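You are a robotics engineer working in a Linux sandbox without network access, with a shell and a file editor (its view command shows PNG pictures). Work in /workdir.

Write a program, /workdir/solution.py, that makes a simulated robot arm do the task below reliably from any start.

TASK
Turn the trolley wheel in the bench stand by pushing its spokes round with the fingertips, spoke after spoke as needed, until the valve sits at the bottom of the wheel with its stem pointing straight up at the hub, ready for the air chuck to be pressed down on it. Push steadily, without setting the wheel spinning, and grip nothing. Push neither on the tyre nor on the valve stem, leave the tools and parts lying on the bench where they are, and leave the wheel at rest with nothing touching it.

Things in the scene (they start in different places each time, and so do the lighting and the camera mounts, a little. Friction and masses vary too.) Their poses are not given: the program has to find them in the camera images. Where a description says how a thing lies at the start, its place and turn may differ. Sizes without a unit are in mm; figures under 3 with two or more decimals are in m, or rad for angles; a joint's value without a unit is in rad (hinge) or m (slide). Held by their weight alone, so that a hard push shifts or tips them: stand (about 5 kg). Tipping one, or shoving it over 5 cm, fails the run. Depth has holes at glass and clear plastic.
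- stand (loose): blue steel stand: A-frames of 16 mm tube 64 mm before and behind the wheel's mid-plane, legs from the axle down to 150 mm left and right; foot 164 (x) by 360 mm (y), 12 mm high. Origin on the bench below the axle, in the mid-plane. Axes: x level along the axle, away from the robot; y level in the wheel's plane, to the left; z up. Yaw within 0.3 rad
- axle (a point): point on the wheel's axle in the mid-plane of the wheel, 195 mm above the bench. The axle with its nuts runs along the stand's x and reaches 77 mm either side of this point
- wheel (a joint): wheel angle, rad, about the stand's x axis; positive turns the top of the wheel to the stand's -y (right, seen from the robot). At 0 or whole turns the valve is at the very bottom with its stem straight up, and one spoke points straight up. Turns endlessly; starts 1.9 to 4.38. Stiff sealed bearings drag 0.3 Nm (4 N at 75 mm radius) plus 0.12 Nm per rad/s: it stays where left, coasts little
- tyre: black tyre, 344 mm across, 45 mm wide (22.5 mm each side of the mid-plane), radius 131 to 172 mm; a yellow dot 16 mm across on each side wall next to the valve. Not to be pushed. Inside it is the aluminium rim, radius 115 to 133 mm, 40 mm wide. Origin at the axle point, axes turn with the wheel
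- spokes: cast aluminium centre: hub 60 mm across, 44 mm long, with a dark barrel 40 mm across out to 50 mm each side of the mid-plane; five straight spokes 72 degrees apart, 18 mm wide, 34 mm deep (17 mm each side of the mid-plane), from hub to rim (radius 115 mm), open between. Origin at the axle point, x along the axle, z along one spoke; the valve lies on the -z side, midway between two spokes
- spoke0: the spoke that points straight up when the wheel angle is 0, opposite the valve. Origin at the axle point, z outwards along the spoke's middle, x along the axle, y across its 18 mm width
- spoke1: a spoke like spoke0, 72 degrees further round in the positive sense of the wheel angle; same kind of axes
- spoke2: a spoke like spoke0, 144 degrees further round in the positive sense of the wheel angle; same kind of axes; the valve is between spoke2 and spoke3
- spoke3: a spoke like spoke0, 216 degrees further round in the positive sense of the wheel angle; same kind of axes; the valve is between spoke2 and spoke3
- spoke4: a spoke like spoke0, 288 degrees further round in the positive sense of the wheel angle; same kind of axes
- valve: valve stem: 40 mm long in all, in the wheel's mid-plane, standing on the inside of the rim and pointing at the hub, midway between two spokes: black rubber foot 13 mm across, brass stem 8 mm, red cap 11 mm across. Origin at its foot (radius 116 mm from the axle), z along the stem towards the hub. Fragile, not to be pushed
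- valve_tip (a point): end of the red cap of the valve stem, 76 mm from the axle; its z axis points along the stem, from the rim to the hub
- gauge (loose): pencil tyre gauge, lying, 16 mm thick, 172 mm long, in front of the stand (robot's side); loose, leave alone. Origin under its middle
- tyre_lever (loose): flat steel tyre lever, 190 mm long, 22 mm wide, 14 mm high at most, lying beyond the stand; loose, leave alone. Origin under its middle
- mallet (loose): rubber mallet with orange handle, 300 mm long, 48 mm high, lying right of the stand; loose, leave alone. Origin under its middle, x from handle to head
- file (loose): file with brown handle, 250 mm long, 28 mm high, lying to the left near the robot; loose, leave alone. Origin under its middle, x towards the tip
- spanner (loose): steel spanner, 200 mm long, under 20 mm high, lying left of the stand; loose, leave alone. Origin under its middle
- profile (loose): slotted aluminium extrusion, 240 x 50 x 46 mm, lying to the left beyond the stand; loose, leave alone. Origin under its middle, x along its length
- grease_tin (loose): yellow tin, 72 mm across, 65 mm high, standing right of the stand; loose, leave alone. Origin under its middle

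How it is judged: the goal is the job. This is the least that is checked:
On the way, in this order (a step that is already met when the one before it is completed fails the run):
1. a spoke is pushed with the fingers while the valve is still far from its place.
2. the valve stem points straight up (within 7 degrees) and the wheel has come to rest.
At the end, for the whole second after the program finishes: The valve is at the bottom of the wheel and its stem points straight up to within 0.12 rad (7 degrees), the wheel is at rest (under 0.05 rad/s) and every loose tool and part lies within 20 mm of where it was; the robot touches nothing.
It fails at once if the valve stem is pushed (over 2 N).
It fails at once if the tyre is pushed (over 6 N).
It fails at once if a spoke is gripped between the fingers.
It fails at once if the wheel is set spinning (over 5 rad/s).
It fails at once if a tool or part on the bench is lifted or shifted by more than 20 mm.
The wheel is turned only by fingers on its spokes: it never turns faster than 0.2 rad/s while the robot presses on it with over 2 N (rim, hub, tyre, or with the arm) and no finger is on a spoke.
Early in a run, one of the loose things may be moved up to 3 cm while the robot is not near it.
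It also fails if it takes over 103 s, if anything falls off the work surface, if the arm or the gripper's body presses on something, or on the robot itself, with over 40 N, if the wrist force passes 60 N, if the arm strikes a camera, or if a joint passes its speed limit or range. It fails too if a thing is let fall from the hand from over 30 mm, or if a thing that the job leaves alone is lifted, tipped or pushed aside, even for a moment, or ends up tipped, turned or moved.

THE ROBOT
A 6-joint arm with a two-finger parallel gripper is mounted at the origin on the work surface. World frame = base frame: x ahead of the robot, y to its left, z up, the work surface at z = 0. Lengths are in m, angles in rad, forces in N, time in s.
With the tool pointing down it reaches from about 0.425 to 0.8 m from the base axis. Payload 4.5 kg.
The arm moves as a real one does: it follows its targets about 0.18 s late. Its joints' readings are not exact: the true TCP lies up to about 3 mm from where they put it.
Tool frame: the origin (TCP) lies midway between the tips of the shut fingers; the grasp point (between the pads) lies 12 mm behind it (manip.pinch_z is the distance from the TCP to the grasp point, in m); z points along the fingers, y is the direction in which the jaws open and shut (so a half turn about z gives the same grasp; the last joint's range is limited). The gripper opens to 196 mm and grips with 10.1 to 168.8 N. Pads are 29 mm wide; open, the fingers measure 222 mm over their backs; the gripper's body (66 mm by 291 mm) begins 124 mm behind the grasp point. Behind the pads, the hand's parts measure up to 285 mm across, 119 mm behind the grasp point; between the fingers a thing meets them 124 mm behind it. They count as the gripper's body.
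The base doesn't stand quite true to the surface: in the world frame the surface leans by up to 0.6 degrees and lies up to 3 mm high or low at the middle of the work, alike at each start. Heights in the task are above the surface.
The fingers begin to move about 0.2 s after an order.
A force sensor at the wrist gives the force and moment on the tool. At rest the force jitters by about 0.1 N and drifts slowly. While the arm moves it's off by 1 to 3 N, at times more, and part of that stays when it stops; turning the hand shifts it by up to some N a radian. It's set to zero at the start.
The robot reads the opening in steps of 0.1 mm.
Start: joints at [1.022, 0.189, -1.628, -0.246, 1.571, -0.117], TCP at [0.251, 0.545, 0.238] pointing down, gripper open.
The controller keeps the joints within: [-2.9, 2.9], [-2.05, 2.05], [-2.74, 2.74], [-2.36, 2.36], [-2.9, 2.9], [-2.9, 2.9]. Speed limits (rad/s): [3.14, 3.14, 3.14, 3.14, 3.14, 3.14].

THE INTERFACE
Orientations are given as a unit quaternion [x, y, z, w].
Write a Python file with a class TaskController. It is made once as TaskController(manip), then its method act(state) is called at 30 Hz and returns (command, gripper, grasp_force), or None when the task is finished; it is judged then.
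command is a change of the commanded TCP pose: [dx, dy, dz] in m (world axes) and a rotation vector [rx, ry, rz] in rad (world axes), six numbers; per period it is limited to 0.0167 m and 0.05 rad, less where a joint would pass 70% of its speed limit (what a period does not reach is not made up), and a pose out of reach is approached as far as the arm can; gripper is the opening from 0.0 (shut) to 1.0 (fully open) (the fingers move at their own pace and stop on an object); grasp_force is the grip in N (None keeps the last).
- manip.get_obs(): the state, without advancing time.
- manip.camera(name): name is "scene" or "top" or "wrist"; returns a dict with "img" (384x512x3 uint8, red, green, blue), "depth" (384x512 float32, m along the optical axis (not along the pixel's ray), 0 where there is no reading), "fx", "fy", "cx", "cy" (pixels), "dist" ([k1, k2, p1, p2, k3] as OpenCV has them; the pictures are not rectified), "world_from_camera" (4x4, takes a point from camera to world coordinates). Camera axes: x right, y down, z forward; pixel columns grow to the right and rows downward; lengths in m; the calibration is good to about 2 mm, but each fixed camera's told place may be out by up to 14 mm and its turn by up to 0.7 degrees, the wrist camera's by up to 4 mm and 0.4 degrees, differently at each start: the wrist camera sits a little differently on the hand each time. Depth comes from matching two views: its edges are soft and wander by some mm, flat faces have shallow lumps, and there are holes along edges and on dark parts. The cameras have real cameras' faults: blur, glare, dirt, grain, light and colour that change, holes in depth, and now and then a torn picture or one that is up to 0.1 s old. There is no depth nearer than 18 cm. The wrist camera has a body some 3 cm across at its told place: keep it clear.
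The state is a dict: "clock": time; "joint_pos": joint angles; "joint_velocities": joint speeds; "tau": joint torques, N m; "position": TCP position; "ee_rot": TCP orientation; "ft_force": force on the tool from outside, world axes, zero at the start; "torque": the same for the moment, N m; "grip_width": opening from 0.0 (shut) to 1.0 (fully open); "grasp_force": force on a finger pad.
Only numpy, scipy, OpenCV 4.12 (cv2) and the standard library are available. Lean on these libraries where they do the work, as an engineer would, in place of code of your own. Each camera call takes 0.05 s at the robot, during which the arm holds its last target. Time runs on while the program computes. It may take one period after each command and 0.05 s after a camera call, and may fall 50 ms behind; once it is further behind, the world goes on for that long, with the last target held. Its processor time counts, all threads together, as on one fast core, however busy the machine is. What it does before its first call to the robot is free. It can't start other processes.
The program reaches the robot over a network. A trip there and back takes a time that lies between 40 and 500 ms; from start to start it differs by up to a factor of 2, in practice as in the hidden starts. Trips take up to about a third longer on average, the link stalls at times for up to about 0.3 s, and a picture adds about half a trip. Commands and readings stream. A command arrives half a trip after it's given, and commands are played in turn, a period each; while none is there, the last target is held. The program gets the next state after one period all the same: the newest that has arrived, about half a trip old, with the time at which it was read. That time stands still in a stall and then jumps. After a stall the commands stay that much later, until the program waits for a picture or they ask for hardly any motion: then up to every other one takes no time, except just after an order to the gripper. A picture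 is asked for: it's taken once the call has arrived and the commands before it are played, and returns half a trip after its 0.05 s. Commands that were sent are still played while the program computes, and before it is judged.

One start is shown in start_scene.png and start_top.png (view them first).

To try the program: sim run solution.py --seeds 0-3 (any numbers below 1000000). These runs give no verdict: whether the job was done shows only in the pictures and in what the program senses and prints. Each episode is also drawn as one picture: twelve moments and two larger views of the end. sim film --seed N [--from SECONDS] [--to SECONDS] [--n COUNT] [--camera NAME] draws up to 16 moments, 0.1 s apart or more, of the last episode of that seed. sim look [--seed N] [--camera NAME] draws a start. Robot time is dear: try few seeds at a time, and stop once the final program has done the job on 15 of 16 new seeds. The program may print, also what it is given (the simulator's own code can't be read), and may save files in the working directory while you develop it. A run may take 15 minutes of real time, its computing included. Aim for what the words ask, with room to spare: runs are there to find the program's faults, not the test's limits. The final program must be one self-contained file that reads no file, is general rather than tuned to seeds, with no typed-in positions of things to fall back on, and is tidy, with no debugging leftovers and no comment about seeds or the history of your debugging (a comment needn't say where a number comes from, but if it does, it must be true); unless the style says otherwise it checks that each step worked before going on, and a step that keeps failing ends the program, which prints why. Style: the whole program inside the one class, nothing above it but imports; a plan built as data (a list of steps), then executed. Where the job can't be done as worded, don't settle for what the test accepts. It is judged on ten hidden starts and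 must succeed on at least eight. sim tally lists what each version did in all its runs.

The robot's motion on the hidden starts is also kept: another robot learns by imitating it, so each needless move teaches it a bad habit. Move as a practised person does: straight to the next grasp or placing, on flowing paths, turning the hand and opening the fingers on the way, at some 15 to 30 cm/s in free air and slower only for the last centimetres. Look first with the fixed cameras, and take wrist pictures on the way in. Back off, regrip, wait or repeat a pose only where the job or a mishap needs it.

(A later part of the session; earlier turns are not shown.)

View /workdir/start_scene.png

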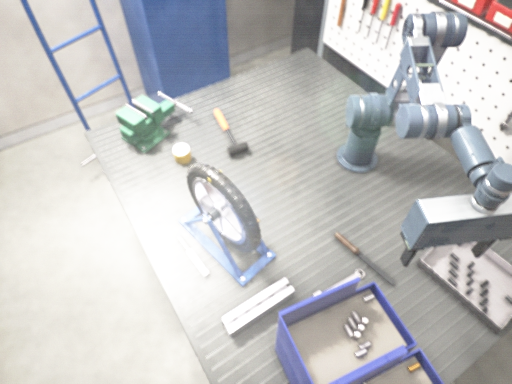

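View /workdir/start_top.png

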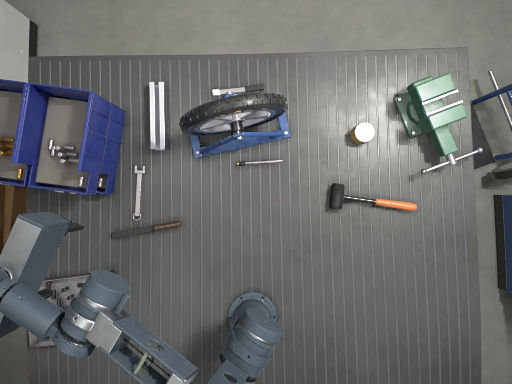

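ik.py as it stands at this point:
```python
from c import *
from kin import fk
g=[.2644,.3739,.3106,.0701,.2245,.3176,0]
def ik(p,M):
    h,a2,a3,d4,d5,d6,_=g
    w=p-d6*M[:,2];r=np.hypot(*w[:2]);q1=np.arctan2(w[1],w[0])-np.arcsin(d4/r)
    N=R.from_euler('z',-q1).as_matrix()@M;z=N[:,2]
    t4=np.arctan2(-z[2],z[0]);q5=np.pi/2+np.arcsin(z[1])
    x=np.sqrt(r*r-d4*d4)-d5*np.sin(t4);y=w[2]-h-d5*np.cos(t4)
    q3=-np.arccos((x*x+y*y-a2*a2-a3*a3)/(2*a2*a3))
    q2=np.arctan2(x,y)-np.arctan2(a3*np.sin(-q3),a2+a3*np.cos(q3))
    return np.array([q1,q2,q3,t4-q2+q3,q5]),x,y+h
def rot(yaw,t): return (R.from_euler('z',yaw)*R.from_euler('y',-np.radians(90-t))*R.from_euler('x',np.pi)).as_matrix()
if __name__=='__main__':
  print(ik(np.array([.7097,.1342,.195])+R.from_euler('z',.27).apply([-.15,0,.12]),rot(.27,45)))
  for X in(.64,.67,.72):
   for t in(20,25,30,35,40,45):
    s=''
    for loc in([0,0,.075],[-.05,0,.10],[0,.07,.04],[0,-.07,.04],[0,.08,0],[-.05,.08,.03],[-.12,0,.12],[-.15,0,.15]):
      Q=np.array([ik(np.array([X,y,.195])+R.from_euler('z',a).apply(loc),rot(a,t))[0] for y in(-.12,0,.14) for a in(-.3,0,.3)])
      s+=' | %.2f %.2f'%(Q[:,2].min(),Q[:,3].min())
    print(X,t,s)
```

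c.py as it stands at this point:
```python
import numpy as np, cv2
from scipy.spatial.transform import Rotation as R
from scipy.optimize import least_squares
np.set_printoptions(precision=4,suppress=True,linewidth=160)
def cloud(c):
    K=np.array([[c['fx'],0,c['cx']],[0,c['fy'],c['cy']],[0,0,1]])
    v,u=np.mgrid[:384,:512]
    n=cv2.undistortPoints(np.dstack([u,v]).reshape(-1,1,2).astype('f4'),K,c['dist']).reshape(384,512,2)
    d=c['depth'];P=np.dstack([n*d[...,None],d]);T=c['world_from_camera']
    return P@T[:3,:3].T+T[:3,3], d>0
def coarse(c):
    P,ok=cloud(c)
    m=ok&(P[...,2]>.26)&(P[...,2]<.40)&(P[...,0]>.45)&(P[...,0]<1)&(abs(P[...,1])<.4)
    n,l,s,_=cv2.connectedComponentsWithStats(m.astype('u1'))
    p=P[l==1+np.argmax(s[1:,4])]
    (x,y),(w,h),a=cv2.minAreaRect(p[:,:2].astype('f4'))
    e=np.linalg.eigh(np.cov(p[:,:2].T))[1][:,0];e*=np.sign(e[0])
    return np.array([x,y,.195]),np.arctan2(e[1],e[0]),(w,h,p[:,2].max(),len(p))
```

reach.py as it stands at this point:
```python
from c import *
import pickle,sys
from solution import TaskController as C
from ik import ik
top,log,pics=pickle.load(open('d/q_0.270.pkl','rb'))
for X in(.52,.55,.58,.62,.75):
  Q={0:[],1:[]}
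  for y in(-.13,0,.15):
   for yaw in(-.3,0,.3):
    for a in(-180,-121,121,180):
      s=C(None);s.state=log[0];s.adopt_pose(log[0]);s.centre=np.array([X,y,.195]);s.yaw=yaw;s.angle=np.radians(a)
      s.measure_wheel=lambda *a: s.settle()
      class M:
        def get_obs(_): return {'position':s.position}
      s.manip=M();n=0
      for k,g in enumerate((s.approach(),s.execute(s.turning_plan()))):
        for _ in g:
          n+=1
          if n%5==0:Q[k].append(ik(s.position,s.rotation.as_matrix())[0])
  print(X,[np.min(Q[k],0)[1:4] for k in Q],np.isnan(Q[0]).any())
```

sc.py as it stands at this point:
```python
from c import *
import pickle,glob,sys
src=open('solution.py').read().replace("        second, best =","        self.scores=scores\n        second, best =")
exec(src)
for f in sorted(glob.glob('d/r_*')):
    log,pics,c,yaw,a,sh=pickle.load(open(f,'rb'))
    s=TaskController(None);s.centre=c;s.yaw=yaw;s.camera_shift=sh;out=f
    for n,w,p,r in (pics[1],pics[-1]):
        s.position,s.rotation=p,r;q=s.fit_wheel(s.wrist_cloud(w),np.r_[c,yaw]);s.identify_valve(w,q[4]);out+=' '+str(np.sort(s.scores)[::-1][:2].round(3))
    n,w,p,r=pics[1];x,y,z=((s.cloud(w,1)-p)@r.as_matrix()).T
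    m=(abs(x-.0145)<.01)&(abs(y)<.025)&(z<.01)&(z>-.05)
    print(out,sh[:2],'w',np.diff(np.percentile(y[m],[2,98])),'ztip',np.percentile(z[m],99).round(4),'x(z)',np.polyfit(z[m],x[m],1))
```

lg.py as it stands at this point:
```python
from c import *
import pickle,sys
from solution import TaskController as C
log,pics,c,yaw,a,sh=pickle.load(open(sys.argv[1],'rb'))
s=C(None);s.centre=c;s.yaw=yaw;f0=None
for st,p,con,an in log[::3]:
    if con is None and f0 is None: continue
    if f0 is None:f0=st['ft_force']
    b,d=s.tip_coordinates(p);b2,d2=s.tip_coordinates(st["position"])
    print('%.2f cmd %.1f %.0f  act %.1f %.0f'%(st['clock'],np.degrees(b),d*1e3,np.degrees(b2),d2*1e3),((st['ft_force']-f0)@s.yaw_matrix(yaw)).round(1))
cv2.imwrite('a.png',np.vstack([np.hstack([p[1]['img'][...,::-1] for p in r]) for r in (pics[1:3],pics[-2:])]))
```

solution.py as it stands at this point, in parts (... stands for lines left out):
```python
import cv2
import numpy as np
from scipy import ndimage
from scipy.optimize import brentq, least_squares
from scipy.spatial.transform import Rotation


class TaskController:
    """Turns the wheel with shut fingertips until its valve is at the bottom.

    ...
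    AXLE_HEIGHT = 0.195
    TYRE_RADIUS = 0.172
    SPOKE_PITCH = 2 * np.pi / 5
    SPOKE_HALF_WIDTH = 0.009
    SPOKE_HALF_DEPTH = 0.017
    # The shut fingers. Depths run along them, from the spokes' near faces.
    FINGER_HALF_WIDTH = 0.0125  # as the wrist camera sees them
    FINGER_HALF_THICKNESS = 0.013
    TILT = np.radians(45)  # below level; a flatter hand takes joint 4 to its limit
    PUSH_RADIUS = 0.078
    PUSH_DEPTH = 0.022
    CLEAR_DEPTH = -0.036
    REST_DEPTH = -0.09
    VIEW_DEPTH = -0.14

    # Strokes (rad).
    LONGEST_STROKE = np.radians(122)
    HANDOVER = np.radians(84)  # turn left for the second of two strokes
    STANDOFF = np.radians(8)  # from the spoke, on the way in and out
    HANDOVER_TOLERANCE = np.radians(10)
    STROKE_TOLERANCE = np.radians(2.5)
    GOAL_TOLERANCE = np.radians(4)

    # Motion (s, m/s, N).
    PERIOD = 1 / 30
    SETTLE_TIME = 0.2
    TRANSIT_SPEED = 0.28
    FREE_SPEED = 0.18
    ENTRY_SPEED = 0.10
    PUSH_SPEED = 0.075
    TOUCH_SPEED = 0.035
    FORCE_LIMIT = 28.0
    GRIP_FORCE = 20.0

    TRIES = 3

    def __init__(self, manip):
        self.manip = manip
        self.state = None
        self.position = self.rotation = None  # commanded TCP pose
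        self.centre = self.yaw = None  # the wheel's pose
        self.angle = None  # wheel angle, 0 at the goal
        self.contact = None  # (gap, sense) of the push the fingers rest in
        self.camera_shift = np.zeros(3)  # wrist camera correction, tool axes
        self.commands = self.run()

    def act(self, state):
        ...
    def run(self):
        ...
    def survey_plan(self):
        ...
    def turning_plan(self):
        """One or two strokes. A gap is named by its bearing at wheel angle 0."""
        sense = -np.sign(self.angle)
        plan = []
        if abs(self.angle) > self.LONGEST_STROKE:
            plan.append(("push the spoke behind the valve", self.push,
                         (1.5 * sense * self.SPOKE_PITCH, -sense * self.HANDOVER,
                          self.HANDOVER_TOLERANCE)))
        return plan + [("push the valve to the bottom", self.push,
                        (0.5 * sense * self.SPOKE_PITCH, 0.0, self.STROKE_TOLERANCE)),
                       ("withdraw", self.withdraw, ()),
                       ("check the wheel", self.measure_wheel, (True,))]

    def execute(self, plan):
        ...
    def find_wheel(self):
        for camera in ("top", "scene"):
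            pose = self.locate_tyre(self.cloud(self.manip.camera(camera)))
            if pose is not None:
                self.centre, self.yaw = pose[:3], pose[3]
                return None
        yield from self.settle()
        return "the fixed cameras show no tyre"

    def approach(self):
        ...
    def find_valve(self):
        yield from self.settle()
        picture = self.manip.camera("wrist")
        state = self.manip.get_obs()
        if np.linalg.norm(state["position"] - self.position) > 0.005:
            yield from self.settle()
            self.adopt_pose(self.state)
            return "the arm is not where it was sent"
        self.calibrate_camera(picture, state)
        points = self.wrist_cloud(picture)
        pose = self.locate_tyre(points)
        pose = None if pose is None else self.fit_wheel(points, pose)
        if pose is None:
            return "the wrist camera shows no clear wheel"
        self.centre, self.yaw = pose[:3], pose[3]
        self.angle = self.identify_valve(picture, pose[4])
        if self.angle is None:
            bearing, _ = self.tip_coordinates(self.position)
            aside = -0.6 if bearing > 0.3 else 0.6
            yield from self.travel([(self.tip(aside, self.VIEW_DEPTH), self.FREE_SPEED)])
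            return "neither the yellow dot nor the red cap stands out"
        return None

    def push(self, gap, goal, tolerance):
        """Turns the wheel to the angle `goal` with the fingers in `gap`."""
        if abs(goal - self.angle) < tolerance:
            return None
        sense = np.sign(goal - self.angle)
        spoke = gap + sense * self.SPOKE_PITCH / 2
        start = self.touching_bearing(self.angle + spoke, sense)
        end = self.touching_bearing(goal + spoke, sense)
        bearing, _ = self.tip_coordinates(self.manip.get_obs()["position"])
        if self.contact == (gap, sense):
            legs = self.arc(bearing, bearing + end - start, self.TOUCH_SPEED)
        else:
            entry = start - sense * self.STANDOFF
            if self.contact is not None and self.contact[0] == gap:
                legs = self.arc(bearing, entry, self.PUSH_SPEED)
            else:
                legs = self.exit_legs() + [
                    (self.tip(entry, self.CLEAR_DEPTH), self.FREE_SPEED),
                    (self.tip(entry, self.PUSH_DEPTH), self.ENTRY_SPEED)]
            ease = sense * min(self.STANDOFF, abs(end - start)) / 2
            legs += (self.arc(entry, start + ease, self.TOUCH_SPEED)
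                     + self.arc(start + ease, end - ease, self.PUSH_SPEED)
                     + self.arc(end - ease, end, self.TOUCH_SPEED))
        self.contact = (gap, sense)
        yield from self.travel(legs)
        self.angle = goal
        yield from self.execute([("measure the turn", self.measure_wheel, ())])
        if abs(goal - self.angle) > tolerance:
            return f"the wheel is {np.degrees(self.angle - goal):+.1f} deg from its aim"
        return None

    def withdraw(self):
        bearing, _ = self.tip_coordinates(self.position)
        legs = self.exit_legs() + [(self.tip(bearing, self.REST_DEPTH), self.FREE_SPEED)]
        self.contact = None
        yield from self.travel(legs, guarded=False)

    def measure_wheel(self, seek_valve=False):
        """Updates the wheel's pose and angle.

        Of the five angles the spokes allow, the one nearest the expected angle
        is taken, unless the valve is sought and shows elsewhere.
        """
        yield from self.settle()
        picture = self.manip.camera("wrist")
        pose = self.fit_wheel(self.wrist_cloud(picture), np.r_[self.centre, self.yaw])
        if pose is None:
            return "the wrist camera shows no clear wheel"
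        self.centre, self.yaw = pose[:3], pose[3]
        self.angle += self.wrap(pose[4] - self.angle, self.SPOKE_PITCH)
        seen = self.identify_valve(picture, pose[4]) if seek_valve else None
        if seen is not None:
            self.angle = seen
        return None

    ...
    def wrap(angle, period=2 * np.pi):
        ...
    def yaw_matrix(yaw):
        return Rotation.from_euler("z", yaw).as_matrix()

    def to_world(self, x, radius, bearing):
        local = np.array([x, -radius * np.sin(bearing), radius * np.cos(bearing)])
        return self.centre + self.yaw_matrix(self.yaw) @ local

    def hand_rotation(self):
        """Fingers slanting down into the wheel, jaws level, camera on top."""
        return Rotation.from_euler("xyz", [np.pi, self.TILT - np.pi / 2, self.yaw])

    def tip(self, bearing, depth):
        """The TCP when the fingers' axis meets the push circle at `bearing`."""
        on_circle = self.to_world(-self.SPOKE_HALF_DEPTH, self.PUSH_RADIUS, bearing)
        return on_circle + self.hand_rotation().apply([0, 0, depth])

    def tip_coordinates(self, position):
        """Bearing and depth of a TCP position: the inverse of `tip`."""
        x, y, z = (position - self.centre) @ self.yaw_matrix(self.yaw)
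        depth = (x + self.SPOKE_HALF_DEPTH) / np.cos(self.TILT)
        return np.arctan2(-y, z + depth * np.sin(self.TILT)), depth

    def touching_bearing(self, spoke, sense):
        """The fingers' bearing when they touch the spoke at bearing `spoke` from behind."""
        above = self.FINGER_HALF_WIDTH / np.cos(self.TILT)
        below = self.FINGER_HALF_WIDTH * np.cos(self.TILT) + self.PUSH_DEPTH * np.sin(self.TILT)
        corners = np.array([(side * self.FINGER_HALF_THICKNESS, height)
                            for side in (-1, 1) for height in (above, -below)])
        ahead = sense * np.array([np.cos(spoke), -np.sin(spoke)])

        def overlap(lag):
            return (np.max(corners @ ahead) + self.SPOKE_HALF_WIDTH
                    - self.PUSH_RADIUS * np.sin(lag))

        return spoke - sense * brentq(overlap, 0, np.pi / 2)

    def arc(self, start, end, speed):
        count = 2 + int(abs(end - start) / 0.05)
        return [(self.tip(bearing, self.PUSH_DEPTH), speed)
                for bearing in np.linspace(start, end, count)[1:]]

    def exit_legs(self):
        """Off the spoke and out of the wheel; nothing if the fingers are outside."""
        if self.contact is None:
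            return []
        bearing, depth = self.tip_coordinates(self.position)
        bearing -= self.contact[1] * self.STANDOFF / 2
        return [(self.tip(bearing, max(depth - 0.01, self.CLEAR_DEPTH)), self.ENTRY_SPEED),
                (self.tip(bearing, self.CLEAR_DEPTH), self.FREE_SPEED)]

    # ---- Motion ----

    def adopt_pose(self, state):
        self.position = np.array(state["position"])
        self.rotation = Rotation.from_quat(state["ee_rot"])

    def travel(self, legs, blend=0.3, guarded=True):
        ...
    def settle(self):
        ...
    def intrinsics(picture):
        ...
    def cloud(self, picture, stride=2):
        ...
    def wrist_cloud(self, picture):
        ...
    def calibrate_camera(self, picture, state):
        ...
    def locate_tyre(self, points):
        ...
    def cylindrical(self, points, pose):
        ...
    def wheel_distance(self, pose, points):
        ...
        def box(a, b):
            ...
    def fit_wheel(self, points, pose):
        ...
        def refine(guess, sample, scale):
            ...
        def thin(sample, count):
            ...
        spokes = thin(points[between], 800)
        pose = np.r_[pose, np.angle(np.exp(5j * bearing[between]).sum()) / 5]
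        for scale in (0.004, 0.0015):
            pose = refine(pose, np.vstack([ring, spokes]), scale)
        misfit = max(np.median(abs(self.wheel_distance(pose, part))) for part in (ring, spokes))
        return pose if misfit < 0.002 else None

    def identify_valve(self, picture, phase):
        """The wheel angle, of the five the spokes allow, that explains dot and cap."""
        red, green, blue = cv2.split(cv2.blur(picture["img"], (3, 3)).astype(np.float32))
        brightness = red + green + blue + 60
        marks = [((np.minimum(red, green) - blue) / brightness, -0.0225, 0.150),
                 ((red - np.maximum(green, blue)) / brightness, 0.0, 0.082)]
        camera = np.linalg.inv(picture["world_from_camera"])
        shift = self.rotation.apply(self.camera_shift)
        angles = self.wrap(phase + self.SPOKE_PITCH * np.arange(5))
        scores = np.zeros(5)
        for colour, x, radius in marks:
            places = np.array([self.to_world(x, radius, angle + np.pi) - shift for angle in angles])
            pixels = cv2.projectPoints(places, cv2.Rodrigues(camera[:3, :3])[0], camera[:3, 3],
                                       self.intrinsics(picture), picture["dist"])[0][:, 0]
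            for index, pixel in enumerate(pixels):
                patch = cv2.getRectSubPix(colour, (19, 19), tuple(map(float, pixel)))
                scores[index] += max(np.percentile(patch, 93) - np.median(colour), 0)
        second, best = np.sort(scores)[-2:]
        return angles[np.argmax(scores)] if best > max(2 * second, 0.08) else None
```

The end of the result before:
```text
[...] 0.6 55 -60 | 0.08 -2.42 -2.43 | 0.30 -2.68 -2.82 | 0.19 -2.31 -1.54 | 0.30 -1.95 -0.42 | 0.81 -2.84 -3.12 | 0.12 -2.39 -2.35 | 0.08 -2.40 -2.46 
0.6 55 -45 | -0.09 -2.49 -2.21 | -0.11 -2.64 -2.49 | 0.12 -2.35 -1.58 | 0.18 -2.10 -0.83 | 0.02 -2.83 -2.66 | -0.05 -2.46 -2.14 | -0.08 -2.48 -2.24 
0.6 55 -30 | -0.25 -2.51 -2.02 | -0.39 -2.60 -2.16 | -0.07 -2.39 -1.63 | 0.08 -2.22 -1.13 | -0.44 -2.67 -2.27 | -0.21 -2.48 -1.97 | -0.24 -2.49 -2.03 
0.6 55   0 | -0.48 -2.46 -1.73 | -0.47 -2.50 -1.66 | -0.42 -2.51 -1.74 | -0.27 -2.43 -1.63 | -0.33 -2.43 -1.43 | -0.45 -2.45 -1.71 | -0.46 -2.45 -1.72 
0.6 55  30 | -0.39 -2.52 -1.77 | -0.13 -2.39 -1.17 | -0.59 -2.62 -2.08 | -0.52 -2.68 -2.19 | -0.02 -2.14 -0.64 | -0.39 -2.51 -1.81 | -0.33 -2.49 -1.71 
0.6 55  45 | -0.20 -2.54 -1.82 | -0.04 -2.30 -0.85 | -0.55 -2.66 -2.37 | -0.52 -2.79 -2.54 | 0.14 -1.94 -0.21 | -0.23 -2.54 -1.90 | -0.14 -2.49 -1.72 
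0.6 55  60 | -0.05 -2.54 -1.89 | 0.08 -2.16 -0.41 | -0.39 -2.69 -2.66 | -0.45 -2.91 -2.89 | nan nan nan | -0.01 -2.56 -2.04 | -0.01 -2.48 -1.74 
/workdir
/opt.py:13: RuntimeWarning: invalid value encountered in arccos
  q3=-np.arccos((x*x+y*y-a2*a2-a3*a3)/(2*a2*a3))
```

```bash
cd /workdir; python - <<'E'
s=open('solution.py').read()
def rp(a,b,n=1):
    global s
    assert s.count(a)==n,(a,s.count(a))
    s=s.replace(a,b)
def between(a,b,new):
    global s
    i=s.index(a);j=s.index(b,i);s=s[:i]+new+s[j:]
rp("import brentq, least_squares","import least_squares")
between("    TILT = np","    REST_DEPTH","")
rp('''    REST_DEPTH = -0.09
    VIEW_DEPTH = -0.14
''','''    REST_DEPTH = -0.10
    VIEW_DEPTH = -0.14

    # The hand's stance at a near and at a far wheel; in between it is blended.
    # A flat hand has most room in a gap, but close to the base it would fold
    # joints 3 and 4 to their limits.
    STANCE_DISTANCES = (0.52, 0.65)
    STANCES = {"tilt": np.radians([59, 45]),  # of the fingers, below level
               "radius": (0.069, 0.078),  # of the push circle
               "push_depth": (0.014, 0.019),
               "clear_depth": (-0.052, -0.035),
               "longest_stroke": np.radians([100, 122])}
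''')
rp("    LONGEST_STROKE = np.radians(125)\n".replace('125','122'),"")
rp("# Motion (s, m/s, N).","# Motion (s, m/s, rad/s, N).")
rp("    PUSH_SPEED = 0.075\n","")
rp("    TOUCH_SPEED = 0.035\n","    TOUCH_SPEED = 0.035\n    WHEEL_RATE = 0.9\n")
rp("        self.angle = None  #","        self.stance = None\n        self.angle = None  #")
rp('''                self.centre, self.yaw = pose[:3], pose[3]
                return None
''','''                self.centre, self.yaw = pose[:3], pose[3]
                self.choose_stance()
                return None
''')
rp('''        self.angle = self.identify_valve(picture, pose[4])
''','''        self.choose_stance()
        self.angle = self.identify_valve(picture, pose[4])
''')
rp("self.LONGEST_STROKE",'self.stance["longest_stroke"]')
between("        spoke = gap + sense","        self.contact = (gap, sense)",'''        spoke = self.angle + gap + sense * self.SPOKE_PITCH / 2
        start = self.touching_bearing(spoke, sense)
        bearing, _ = self.tip_coordinates(self.manip.get_obs()["position"])
        if self.contact == (gap, sense):
            legs = self.stroke_legs(spoke, goal - self.angle, correction=bearing - start)
        else:
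            room = abs(start - self.touching_bearing(spoke - sense * self.SPOKE_PITCH, -sense))
            entry = start - sense * min(self.STANDOFF, room / 2)
            if self.contact is not None and self.contact[0] == gap:
                legs = []
            else:
                legs = self.exit_legs() + [
                    (self.tip(entry, self.stance["clear_depth"]), self.FREE_SPEED),
                    (self.tip(entry, self.stance["push_depth"]), self.ENTRY_SPEED)]
            legs.append((self.tip(start, self.stance["push_depth"]), self.TOUCH_SPEED))
            legs += self.stroke_legs(spoke, goal - self.angle)
''')
rp('''    def hand_rotation(self):''','''    def choose_stance(self):
        distance = np.hypot(*self.centre[:2])
        self.stance = {name: np.interp(distance, self.STANCE_DISTANCES, values)
                       for name, values in self.STANCES.items()}

    def hand_rotation(self):''')
rp("[np.pi, self.TILT - np.pi",'[np.pi, self.stance["tilt"] - np.pi')
rp("DEPTH, self.PUSH_RADIUS, bearing",'DEPTH, self.stance["radius"], bearing')
rp("depth = (x + self.SPOKE_HALF_DEPTH) / np.cos(self.TILT)",'tilt = self.stance["tilt"]\n        depth = (x + self.SPOKE_HALF_DEPTH) / np.cos(tilt)')
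rp("z + depth * np.sin(self.TILT)","z + depth * np.sin(tilt)")
between("        above = self.FINGER","    def exit_legs",'''        tilt, depth = self.stance["tilt"], self.stance["push_depth"]
        # The part of the fingers that lies between the spokes, seen along the axle.
        above = self.FINGER_HALF_WIDTH / np.cos(tilt)
        below = min(self.FINGER_HALF_WIDTH * np.cos(tilt) + depth * np.sin(tilt),
                    depth / np.sin(tilt))
        rising = -sense * np.sin(spoke)
        lead = (self.SPOKE_HALF_WIDTH + self.FINGER_HALF_THICKNESS * abs(np.cos(spoke))
                + np.maximum(above * rising, -below * rising))
        return spoke - sense * np.arcsin(lead / self.stance["radius"])

    def stroke_legs(self, spoke, turn, correction=0.0):
        """Carries the spoke at bearing `spoke` through `turn`, steadily, easing both ends."""
        turned, step = np.linspace(0, turn, 2 + int(abs(turn) / 0.04), retstep=True)
        bearings = self.touching_bearing(spoke + turned, np.sign(turn)) + correction
        from_end = np.minimum(abs(turned), abs(turn - turned))[1:]
        rates = self.WHEEL_RATE * np.interp(from_end, [0, 0.15], [0.4, 1])
        speeds = self.stance["radius"] * abs(np.diff(bearings) / step) * rates
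        return [(self.tip(bearing, self.stance["push_depth"]), speed)
                for bearing, speed in zip(bearings[1:], speeds)]

''')
between("        return [(self.tip(bearing, max(depth","    # ---- Motion",'''        clear = self.stance["clear_depth"]
        return [(self.tip(bearing, max(depth - 0.01, clear)), self.ENTRY_SPEED),
                (self.tip(bearing, clear), self.FREE_SPEED)]

''')
rp('''                patch = cv2.getRectSubPix(colour, (19, 19), tuple(map(float, pixel)))
                scores[index] += max(np.percentile(patch, 93) - np.median(colour), 0)
''','''                patch = cv2.getRectSubPix(colour, (19, 19), tuple(map(float, pixel)))
                scores[index] += max(np.percentile(patch, 95) - max(np.median(patch), 0), 0)
''')
open('solution.py','w').write(s)
E
cat > reach.py <<'E'
from c import *
import pickle,sys
from solution import TaskController as C
from ik import ik
top,log,pics=pickle.load(open('d/q_0.270.pkl','rb'))
for X in(.50,.52,.55,.58,.61,.65,.75):
  Q=[];room=[]
  for y in(-.18,-.08,0,.08,.18):
   for yaw in(-.3,0,.3):
    for a in(-180,180,1,-1):
      s=C(None);s.state=log[0];s.adopt_pose(log[0]);s.centre=np.array([X,y,.195]);s.yaw=yaw;s.choose_stance()
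      s.angle=np.radians(a) if abs(a)>1 else a*max(s.stance['longest_stroke']-.001,1.9)
      s.measure_wheel=lambda *a: s.settle()
      class M:
        def get_obs(_): return {'position':s.position}
      s.manip=M();n=0
      for k,g in enumerate((s.approach(),s.execute(s.turning_plan()))):
        for _ in g:
          n+=1
          if n%6==0:
            q=ik(s.position,s.rotation.as_matrix())[0];Q.append(np.r_[q[1:4],.374*np.sin(q[1])*np.cos(q[0])])
  print(X,np.min(Q,0),'room',[round(np.degrees(s.touching_bearing(a,1)-s.touching_bearing(a-s.SPOKE_PITCH,-1))) for a in (1.256-s.stance['longest_stroke'],-.63,0,.6)])
E
python reach.py; sed -i 's/s.camera_shift=sh;out/s.camera_shift=sh;out/' sc.py; python sc.py | cut -c1-50;  sim run probe3.py --seeds 100-115 | grep -E "POSE|ran" | paste - - | cut -c1-100
```

```text
0.5 [-0.8781 -2.7399 -1.6938 -0.2832] room [21, 19, 29, 22]
0.52 [-0.86   -2.6875 -1.7978 -0.2793] room [20, 19, 29, 22]
0.55 [-0.8267 -2.6585 -1.956  -0.2722] room [20, 20, 28, 21]
0.58 [-0.789  -2.6402 -2.102  -0.2631] room [20, 21, 29, 21]
0.61 [-0.7444 -2.6253 -2.2117 -0.2515] room [21, 23, 29, 22]
0.65 [-0.6549 -2.5746 -2.2584 -0.2258] room [22, 23, 30, 23]
0.75 [-0.4498 -2.3594 -1.9982 -0.1625] room [22, 23, 30, 23]
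d/r_-0.0269.pkl [0.373 0.015] [0.013 0.011] [-0.00
d/r_-0.0701.pkl [0.334 0.004] [0.024 0.007] [-0.00
d/r_-0.1615.pkl [0.184 0.   ] [0. 0.] [-0.001   0.
d/r_-0.2440.pkl [0.268 0.009] [0.009 0.007] [-0.00
d/r_-0.2467.pkl [0.162 0.018] [0.004 0.002] [0.002
d/r_-0.2804.pkl [0.219 0.017] [0.008 0.003] [0.002
d/r_0.0549.pkl [0.314 0.004] [0.008 0.002] [-0.001
d/r_0.1714.pkl [0.198 0.005] [0.001 0.   ] [-0.000
d/r_0.2745.pkl [0.325 0.   ] [0. 0.] [0.0022 0.003
seed 100: ran (1.65 s)	    POSE [ 0.57680889  0.1049381   0.195      -0.28072296]
seed 101: ran (1.62 s)	    POSE [ 0.64756964 -0.12881952  0.195       0.04837755]
seed 102: ran (1.65 s)	    POSE [ 0.66076833 -0.05290546  0.195      -0.11995862]
seed 103: ran (1.63 s)	    POSE [0.617201   0.08298938 0.195      0.22117315]
seed 104: ran (1.58 s)	    POSE [ 0.61341097 -0.0036919   0.195      -0.22170396]
seed 105: ran (1.61 s)	    POSE [ 0.66519647  0.03236569  0.195      -0.00271561]
seed 106: ran (1.6 s)	    POSE [ 0.70459595 -0.03995732  0.195      -0.0275274 ]
seed 107: ran (1.73 s)	    POSE [ 0.67243896 -0.09377661  0.195       0.13493043]
seed 108: ran (1.59 s)	    POSE [ 0.59378119  0.04650276  0.195      -0.08645466]
seed 109: ran (1.57 s)	    POSE [ 0.69752039 -0.02018375  0.195      -0.10500667]
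seed 110: ran (1.6 s)	    POSE [ 0.55509103 -0.04673338  0.195       0.00732462]
seed 111: ran (1.7 s)	    POSE [ 0.67046254 -0.11272701  0.195       0.07701723]
seed 112: ran (1.58 s)	    POSE [ 0.56287518  0.18122551  0.195      -0.27574892]
seed 113: ran (1.65 s)	    POSE [ 0.51749308 -0.08372378  0.195       0.05939369]
seed 114: ran (1.59 s)	    POSE [ 0.50928557 -0.00964924  0.195       0.12881396]
seed 115: ran (1.65 s)	    POSE [0.55705231 0.03426897 0.195      0.19683671]
```

```bash
cd /workdir; mkdir -p old; mv d/r_* old/; sed -i "s/'q3,q4 min',q\[:,2:4\]/'q2-4 min',q[:,1:4]/" wrap.txt; cat solution.py wrap.txt > dbg.py; sim run dbg.py --seeds 112-115; python sc.py | cut -c1-70
```

```text
seed 112: ran (14.25 s)
  peaks (forces smoothed over 0.04 s; joint_speed as a share of its limit): {'wrist_N': 8.74, 'joint_speed': 0.25}
  printed:
    top t=0.0 [0.5629 0.1812 0.195 ] -0.2757 None track [-0.0174 -0.     -0.0144]
    valve t=2.7 [0.5622 0.1771 0.1942] -0.2851 119.97 track [-0.0471  0.2437  0.4859]
    meas t=5.8 [0.5628 0.1775 0.1947] -0.2859 87.12 track [-0.0635 -1.0853 -0.0509]
    meas t=10.2 [0.5628 0.1773 0.1947] -0.2861 4.03 track [ 0.3165 -0.0591  2.3119]
    push the valve to the bottom: the wheel is +4.0 deg from its aim
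    meas t=11.1 [0.5629 0.1774 0.1946] -0.2865 1.19 track [0.3359 0.0121 2.3357]
    meas t=12.6 [0.5628 0.1771 0.1942] -0.2850 0.85 track [ 0.1593  0.2252 -0.0322]
    Done: the valve is +0.8 deg from the bottom.
    q2-4 min [-0.3367 -2.4954 -1.6382] shift [-0.0022 -0.0012  0.    ]
seed 113: ran (8.73 s, 0.11 s of it while the program computed)
  peaks (forces smoothed over 0.04 s; joint_speed as a share of its limit): {'wrist_N': 1.73, 'joint_speed': 0.31}
  printed:
    top t=0.0 [ 0.5175 -0.0837  0.195 ] 0.0594 None track [0.0052 0.0309 0.0323]
    valve t=4.6 [ 0.505  -0.0925  0.1932] 0.0675 None track [ 6.8171 35.1436 10.721 ]
    find the valve: neither the yellow dot nor the red cap stands out
    valve t=6.0 [ 0.505  -0.0927  0.1927] 0.0642 None track [  3.4058 -44.6373   0.5803]
    find the valve: neither the yellow dot nor the red cap stands out
    valve t=7.2 [ 0.5044 -0.0909  0.1929] 0.0658 None track [-2.3984 43.0274  0.3558]
    find the valve: neither the yellow dot nor the red cap stands out
    Giving up: could not find the valve (neither the yellow dot nor the red cap stands out).
    q2-4 min [-0.7931 -2.3096 -0.4227] shift [-0.0053 -0.001   0.    ]
seed 114: ran (15.23 s)
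  peaks (forces smoothed over 0.04 s; joint_speed as a share of its limit): {'wrist_N': 10.13, 'joint_speed': 0.33}
  printed:
    top t=0.0 [ 0.5093 -0.0096  0.195 ] 0.1288 None track [0.0212 0.004  0.0157]
    valve t=3.4 [0.5213 0.0064 0.1913] 0.1272 -164.7 track [-0.0026  0.2862  0.3314]
    meas t=7.7 [0.5202 0.0059 0.1912] 0.1259 -84.9 track [1.045  0.3771 2.9328]
    meas t=12.1 [0.5202 0.006  0.1914] 0.1265 -0.92 track [1.1235 0.2509 3.0124]
    meas t=13.6 [0.5208 0.0063 0.1913] 0.1256 -0.72 track [ 0.2186 -0.256   0.1185]
    Done: the valve is -0.7 deg from the bottom.
    q2-4 min [-0.7841 -2.6281 -1.4942] shift [-0.0006  0.0011  0.    ]
seed 115: ran (14.04 s)
  peaks (forces smoothed over 0.04 s; joint_speed as a share of its limit): {'wrist_N': 9.67, 'joint_speed': 0.32}
  printed:
    top t=0.0 [0.5571 0.0343 0.195 ] 0.1968 None track [0.0172 0.0038 0.0017]
    valve t=3.3 [0.5626 0.0354 0.1924] 0.1957 109.27 track [-0.1468  0.3944  0.2594]
    meas t=6.3 [0.5615 0.0348 0.1915] 0.1979 84.57 track [ 0.2665 -1.8183  0.5795]
    meas t=10.7 [0.5614 0.035  0.1916] 0.1961 1.34 track [ 1.1335 -0.7536  3.0007]
    meas t=12.3 [0.5621 0.0352 0.1918] 0.1971 1.01 track [0.1324 0.5812 0.0757]
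    Done: the valve is +1.0 deg from the bottom.
    q2-4 min [-0.6739 -2.5829 -1.7172] shift [-0.0038  0.0019  0.    ]
seed 112 drawn, picture: /workdir/pics/film_66_112.png
seed 113 drawn, picture: /workdir/pics/film_66_113.png
seed 114 drawn, picture: /workdir/pics/film_66_114.png
seed 115 drawn, picture: /workdir/pics/film_66_115.png
4 run
d/r_-0.2850.pkl [0.273 0.008] [0.014 0.005] [-0.0022 -0.0012] w [0.024
d/r_0.0658.pkl [0.052 0.014] [0.054 0.01 ] [-0.0053 -0.001 ] w [0.0249
d/r_0.1256.pkl [0.124 0.009] [0.002 0.   ] [-0.0006  0.0011] w [0.0245
d/r_0.1971.pkl [0.285 0.   ] [0. 0.] [-0.0038  0.0019] w [0.0246] ztip
```

```bash
cd /workdir; cat > v3.py <<'E'
import pickle,cv2,numpy as np
A=pickle.load(open('d/r_0.0658.pkl','rb'))[1];B=pickle.load(open('d/r_0.1256.pkl','rb'))[1]
f=lambda p:cv2.resize(p[1]['img'][100:280,90:390,::-1],None,fx=2,fy=2,interpolation=cv2.INTER_CUBIC)
cv2.imwrite('a.png',np.vstack([np.hstack([f(p) for p in A[1:4]]),np.hstack([f(B[i]) for i in(1,3,4)])]))
E
python v3.py; python lg.py d/r_0.1256.pkl | sed -n 10,90p; python v3.py
```

View /workdir/a.png

View /workdir/pics/film_66_114.png

```text
Traceback (most recent call last):
  File "/workdir/lg.py", line 9, in <module>
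    b,d=s.tip_coordinates(p);b2,d2=s.tip_coordinates(st["position"])
        ~~~~~~~~~~~~~~~~~^^^
  File "/workdir/solution.py", line 246, in tip_coordinates
    tilt = self.stance["tilt"]
           ~~~~~~~~~~~^^^^^^^^
TypeError: 'NoneType' object is not subscriptable
```

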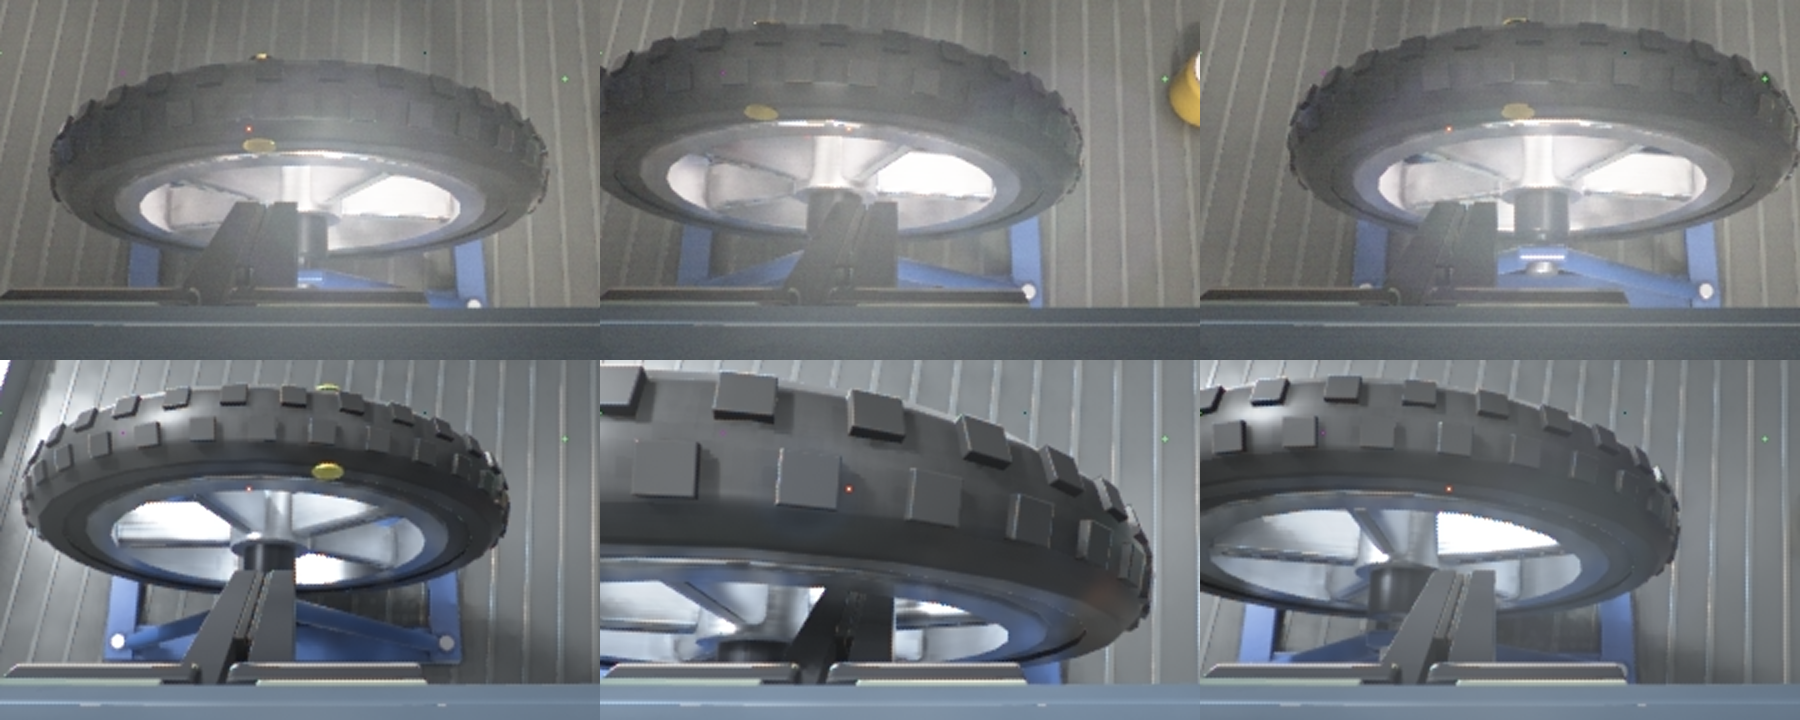

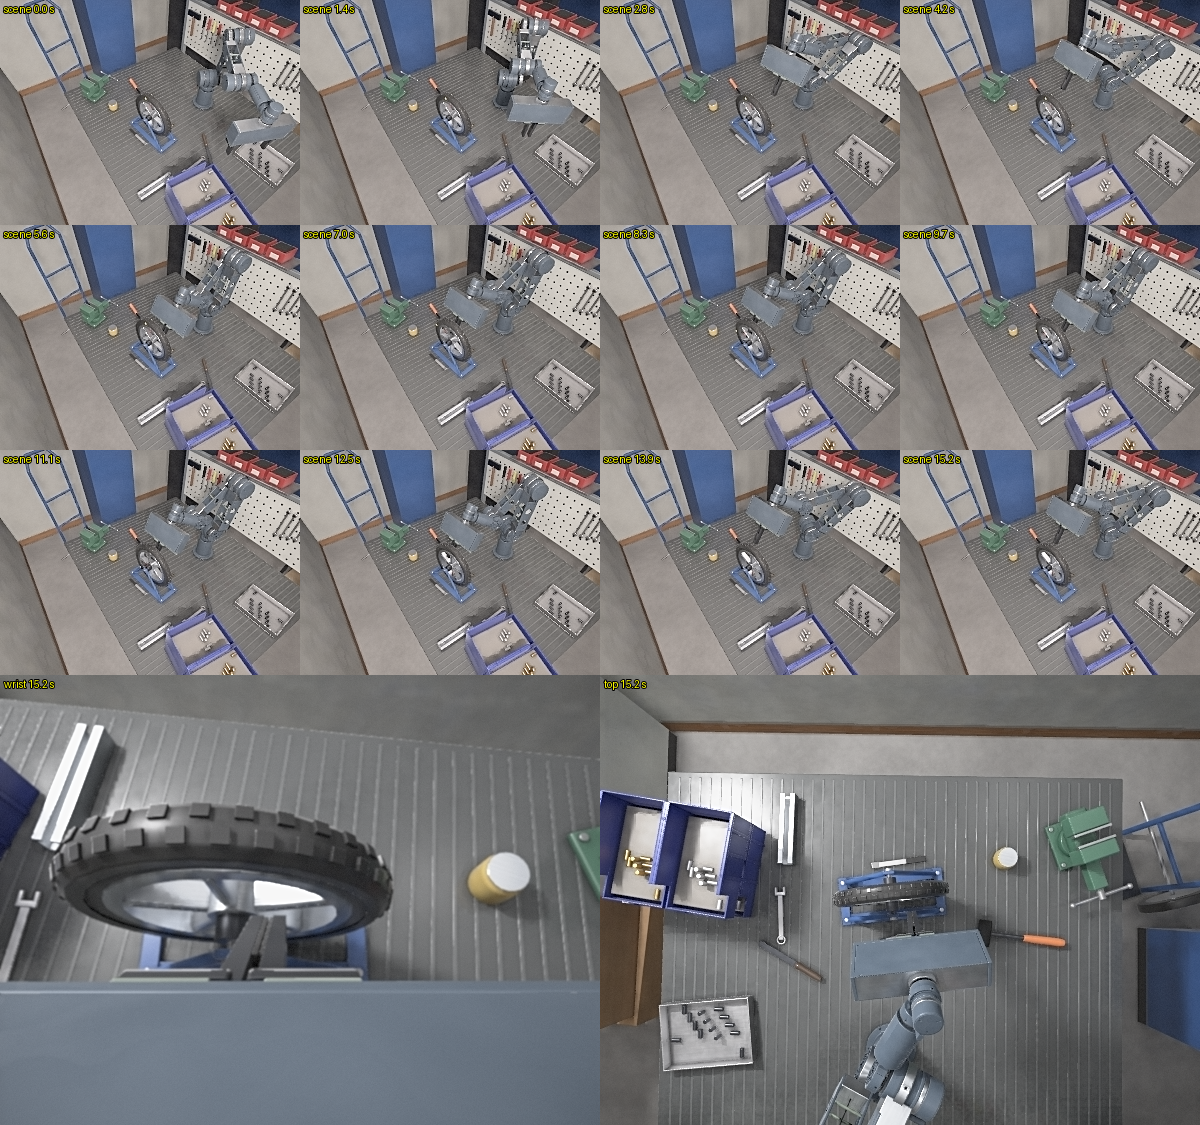

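```bash
cd /workdir; python - <<'E'
s=open('solution.py').read()
def rp(a,b,n=1):
    global s
    assert s.count(a)==n,(a,s.count(a))
    s=s.replace(a,b)
rp("(0.52, 0.65)","(0.50, 0.65)");rp("[59, 45]","[61, 45]");rp("(0.069, 0.078)","(0.067, 0.078)");rp("(0.014, 0.019)","(0.013, 0.019)");rp("(-0.052, -0.035)","(-0.055, -0.035)")
i=s.index("            for index, pixel in enumerate(pixels)")
s=s[:i]+'''            patches = np.array([cv2.getRectSubPix(colour, (19, 19), pixel).ravel()
                                for pixel in pixels.tolist()])
            background = np.maximum(np.median(patches, axis=1), np.median(patches))
            scores += np.maximum(np.percentile(patches, 95, axis=1) - background, 0)
        second, best = np.sort(scores)[-2:]
        return angles[np.argmax(scores)] if best > max(2.5 * second, least_contrast) else None
'''
rp("def identify_valve(self, picture, phase):","def identify_valve(self, picture, phase, least_contrast):")
rp("self.angle = self.identify_valve(picture, pose[4])","self.angle = self.identify_valve(picture, pose[4], self.FAINT_MARK)")
rp("seen = self.identify_valve(picture, pose[4])","seen = self.identify_valve(picture, pose[4], self.CLEAR_MARK)")
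rp("    TRIES = 3\n","""    # Colour contrast of the valve's marks: enough to find it, and to overrule the tracked angle.
    FAINT_MARK = 0.025
    CLEAR_MARK = 0.08

    TRIES = 3
""")
open('solution.py','w').write(s)
E
sed -i "s/identify_valve(w,q\[4\])/identify_valve(w,q[4],0)/; s#glob.glob('d/r_\*')#glob.glob(sys.argv[1])#" sc.py; python sc.py '*/r_*' | cut -c1-60; sed -i 's/s.yaw=yaw;f0/s.yaw=yaw;s.choose_stance();f0/' lg.py;  python lg.py d/r_0.1256.pkl | sed -n 12,90p; python reach.py | head -3
```

```text
d/r_-0.2850.pkl [0.28 0.03] [0.032 0.028] [-0.0022 -0.0012] 
d/r_0.0658.pkl [0.055 0.017] [0.054 0.012] [-0.0053 -0.001 ]
d/r_0.1256.pkl [0.152 0.062] [0.03 0.03] [-0.0006  0.0011] w
d/r_0.1971.pkl [0.358 0.06 ] [0.055 0.054] [-0.0038  0.0019]
old/r_-0.0269.pkl [0.373 0.02 ] [0.016 0.013] [-0.0046 -0.00
old/r_-0.0701.pkl [0.334 0.037] [0.061 0.049] [-0.001 -0.   
old/r_-0.1615.pkl [0.231 0.068] [0.061 0.037] [-0.001   0.00
old/r_-0.2440.pkl [0.278 0.022] [0.027 0.013] [-0.0021  0.00
old/r_-0.2467.pkl [0.167 0.024] [0.024 0.018] [0.0029 0.0001
old/r_-0.2804.pkl [0.219 0.02 ] [0.015 0.012] [0.0029 0.0004
old/r_0.0549.pkl [0.314 0.024] [0.024 0.017] [-0.0013  0.001
old/r_0.1714.pkl [0.198 0.022] [0.013 0.013] [-0.0004  0.002
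old/r_0.2745.pkl [0.342 0.03 ] [0.026 0.02 ] [0.0022 0.0037]
4.82 cmd -53.6 -26  act -43.9 -66 [0.4 0.  0.3]
4.91 cmd -53.6 -16  act -48.4 -54 [ 1.4  0.3 -0.7]
5.01 cmd -53.6 -6  act -50.8 -43 [ 1.1  0.7 -0.4]
5.12 cmd -53.6 4  act -51.7 -32 [-0.4 -0.3  0.5]
5.22 cmd -53.1 12  act -51.9 -22 [ 0.3  0.4 -0.6]
5.32 cmd -51.1 15  act -52.0 -12 [0.1 0.  0. ]
5.42 cmd -48.3 15  act -52.1 -2 [ 0.4  0.3 -0.9]
5.52 cmd -45.1 15  act -52.1 6 [ 0.1  0.5 -0.7]
5.62 cmd -41.0 15  act -51.6 12 [0.2 0.6 0.1]
5.72 cmd -35.3 15  act -50.3 13 [0.1 0.  0.2]
5.82 cmd -28.6 15  act -47.6 14 [-0.4 -0.3 -0. ]
5.92 cmd -22.0 15  act -45.1 14 [ 0.3  4.  -5.7]
6.02 cmd -16.6 15  act -40.8 14 [-1.   4.1 -6.5]
6.12 cmd -12.4 15  act -34.1 14 [-2.2  3.7 -5.4]
6.22 cmd -8.4 15  act -26.9 15 [-1.2  3.9 -4.6]
6.31 cmd -4.3 15  act -21.0 16 [-0.2  3.9 -3.2]
6.41 cmd -0.1 15  act -16.1 16 [ 0.5  6.1 -5.2]
6.52 cmd 4.3 15  act -12.7 16 [ 1.4  8.3 -5.9]
6.62 cmd 8.8 15  act -8.7 16 [ 0.1  8.  -5.2]
6.72 cmd 13.4 15  act -4.4 16 [-1.4  8.4 -4.3]
6.82 cmd 18.2 15  act -0.2 16 [-1.3  8.6 -4. ]
6.92 cmd 23.0 15  act 4.1 16 [-2.3  8.1 -1.9]
7.01 cmd 27.4 15  act 8.1 16 [-2.3  8.3 -1.9]
7.12 cmd 30.8 15  act 13.0 16 [-1.8  8.8 -0.7]
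7.22 cmd 33.1 15  act 17.7 16 [-2.9  7.8 -0. ]
7.31 cmd 34.0 15  act 21.8 17 [-2.7  8.1 -0. ]
7.42 cmd 34.1 15  act 26.0 17 [-1.9  7.   0.3]
7.52 cmd 34.1 15  act 28.9 17 [-2.5  5.3  0.5]
7.61 cmd 34.1 15  act 30.7 17 [-1.7  5.7  1. ]
8.03 cmd 33.7 14  act 31.9 17 [-2.3  5.8  0.7]
8.12 cmd 32.0 9  act 31.9 17 [-2.   6.   0.6]
8.22 cmd 30.3 -4  act 31.9 17 [-2.1  5.9  0.9]
8.32 cmd 30.0 -21  act 32.0 17 [ 0.6  2.1 -0.1]
8.43 cmd 29.7 -38  act 32.9 11 [ 0.6  0.3 -1.2]
8.53 cmd 25.2 -50  act 31.7 3 [ 1.4 -0.5 -2.2]
8.62 cmd 12.3 -53  act 30.9 -10 [ 0.9 -0.2 -0.6]
8.72 cmd -5.8 -53  act 30.0 -26 [-0.7 -0.7  0.5]
8.82 cmd -24.2 -53  act 27.3 -39 [-0.8 -1.7  1.2]
8.93 cmd -38.3 -52  act 18.9 -47 [-0.3 -0.7  1.9]
9.03 cmd -43.8 -46  act 5.8 -50 [ 0.2 -0.5  1.4]
9.12 cmd -44.3 -36  act -11.0 -51 [0.5 0.5 0.4]
9.22 cmd -44.3 -26  act -26.4 -50 [-0.6  1.   0.3]
9.32 cmd -44.4 -16  act -35.6 -47 [-1.   1.7  1. ]
9.43 cmd -44.4 -7  act -39.4 -40 [0.3 1.1 0.5]
9.52 cmd -44.4 3  act -40.7 -32 [-0.7 -0.3  0.4]
9.62 cmd -43.6 11  act -41.1 -22 [-0.6  0.6 -0.9]
9.72 cmd -41.3 13  act -41.2 -13 [ 0.5 -0.1  0.2]
9.82 cmd -38.3 13  act -41.2 -2 [ 0.9  0.4 -1.5]
9.93 cmd -34.9 13  act -41.1 6 [ 0.1  0.7 -0.9]
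10.03 cmd -30.3 13  act -40.3 11 [ 1.3  0.9 -0.2]
10.12 cmd -24.2 13  act -39.2 12 [-0.4  0.5  0.9]
10.22 cmd -18.2 13  act -36.9 13 [ 0.   0.3 -0.4]
10.32 cmd -13.7 13  act -34.6 12 [ 1.4  5.9 -5.7]
10.43 cmd -9.6 13  act -29.4 12 [-1.   3.6 -5.5]
10.53 cmd -5.4 13  act -22.9 13 [-1.7  4.  -3.9]
10.62 cmd -1.1 13  act -17.4 13 [-1.   3.2 -3.3]
10.72 cmd 3.4 13  act -14.0 13 [ 0.6  8.3 -6.2]
10.82 cmd 7.9 13  act -10.3 13 [ 0.5  8.6 -5.2]
10.92 cmd 12.7 13  act -5.9 13 [-0.1  8.5 -3.8]
11.03 cmd 17.5 13  act -1.2 13 [-0.8  8.7 -2.8]
11.12 cmd 22.6 13  act 3.2 14 [-1.5  8.8 -2.2]
11.22 cmd 27.7 13  act 7.7 14 [-2.6  9.1 -2.1]
11.32 cmd 33.1 13  act 12.3 14 [-1.7  9.6 -1.1]
11.43 cmd 38.3 13  act 17.1 14 [-3.2  8.4 -0.4]
11.53 cmd 42.7 13  act 22.0 14 [-4.5  8.5  0.6]
11.62 cmd 46.0 13  act 26.8 15 [-2.4  7.8  1.5]
11.72 cmd 47.9 13  act 31.8 15 [-2.7  7.7  1.4]
11.82 cmd 48.4 13  act 36.1 15 [-2.7  6.4  1. ]
11.93 cmd 48.4 13  act 40.4 15 [-2.1  5.8  1.8]
12.03 cmd 48.4 13  act 43.2 15 [-2.4  5.4  2.2]
12.43 cmd 48.3 13  act 45.5 15 [-2.1  5.8  2. ]
12.52 cmd 47.1 10  act 45.5 15 [-2.2  5.7  1.9]
12.62 cmd 45.2 1  act 45.5 15 [-2.4  5.8  2. ]
12.72 cmd 44.4 -15  act 45.5 15 [-1.4  4.4  1.7]
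12.82 cmd 44.4 -33  act 46.6 12 [ 0.8 -0.4 -1.1]
12.93 cmd 44.6 -51  act 46.5 5 [ 0.5  0.1 -1.5]
13.03 cmd 45.7 -69  act 45.5 -5 [-0.  -0.1 -1. ]
13.12 cmd 47.2 -88  act 44.6 -20 [ 1.   0.  -0.7]
13.22 cmd 48.1 -99  act 44.4 -35 [ 0.8  0.2 -0.2]
0.5 [-0.8806 -2.7045 -1.7037 -0.2837] room [20, 19, 29, 22]
0.52 [-0.862  -2.6903 -1.8047 -0.2797] room [19, 19, 28, 21]
0.55 [-0.8279 -2.6606 -1.9755 -0.2725] room [19, 20, 28, 21]
```

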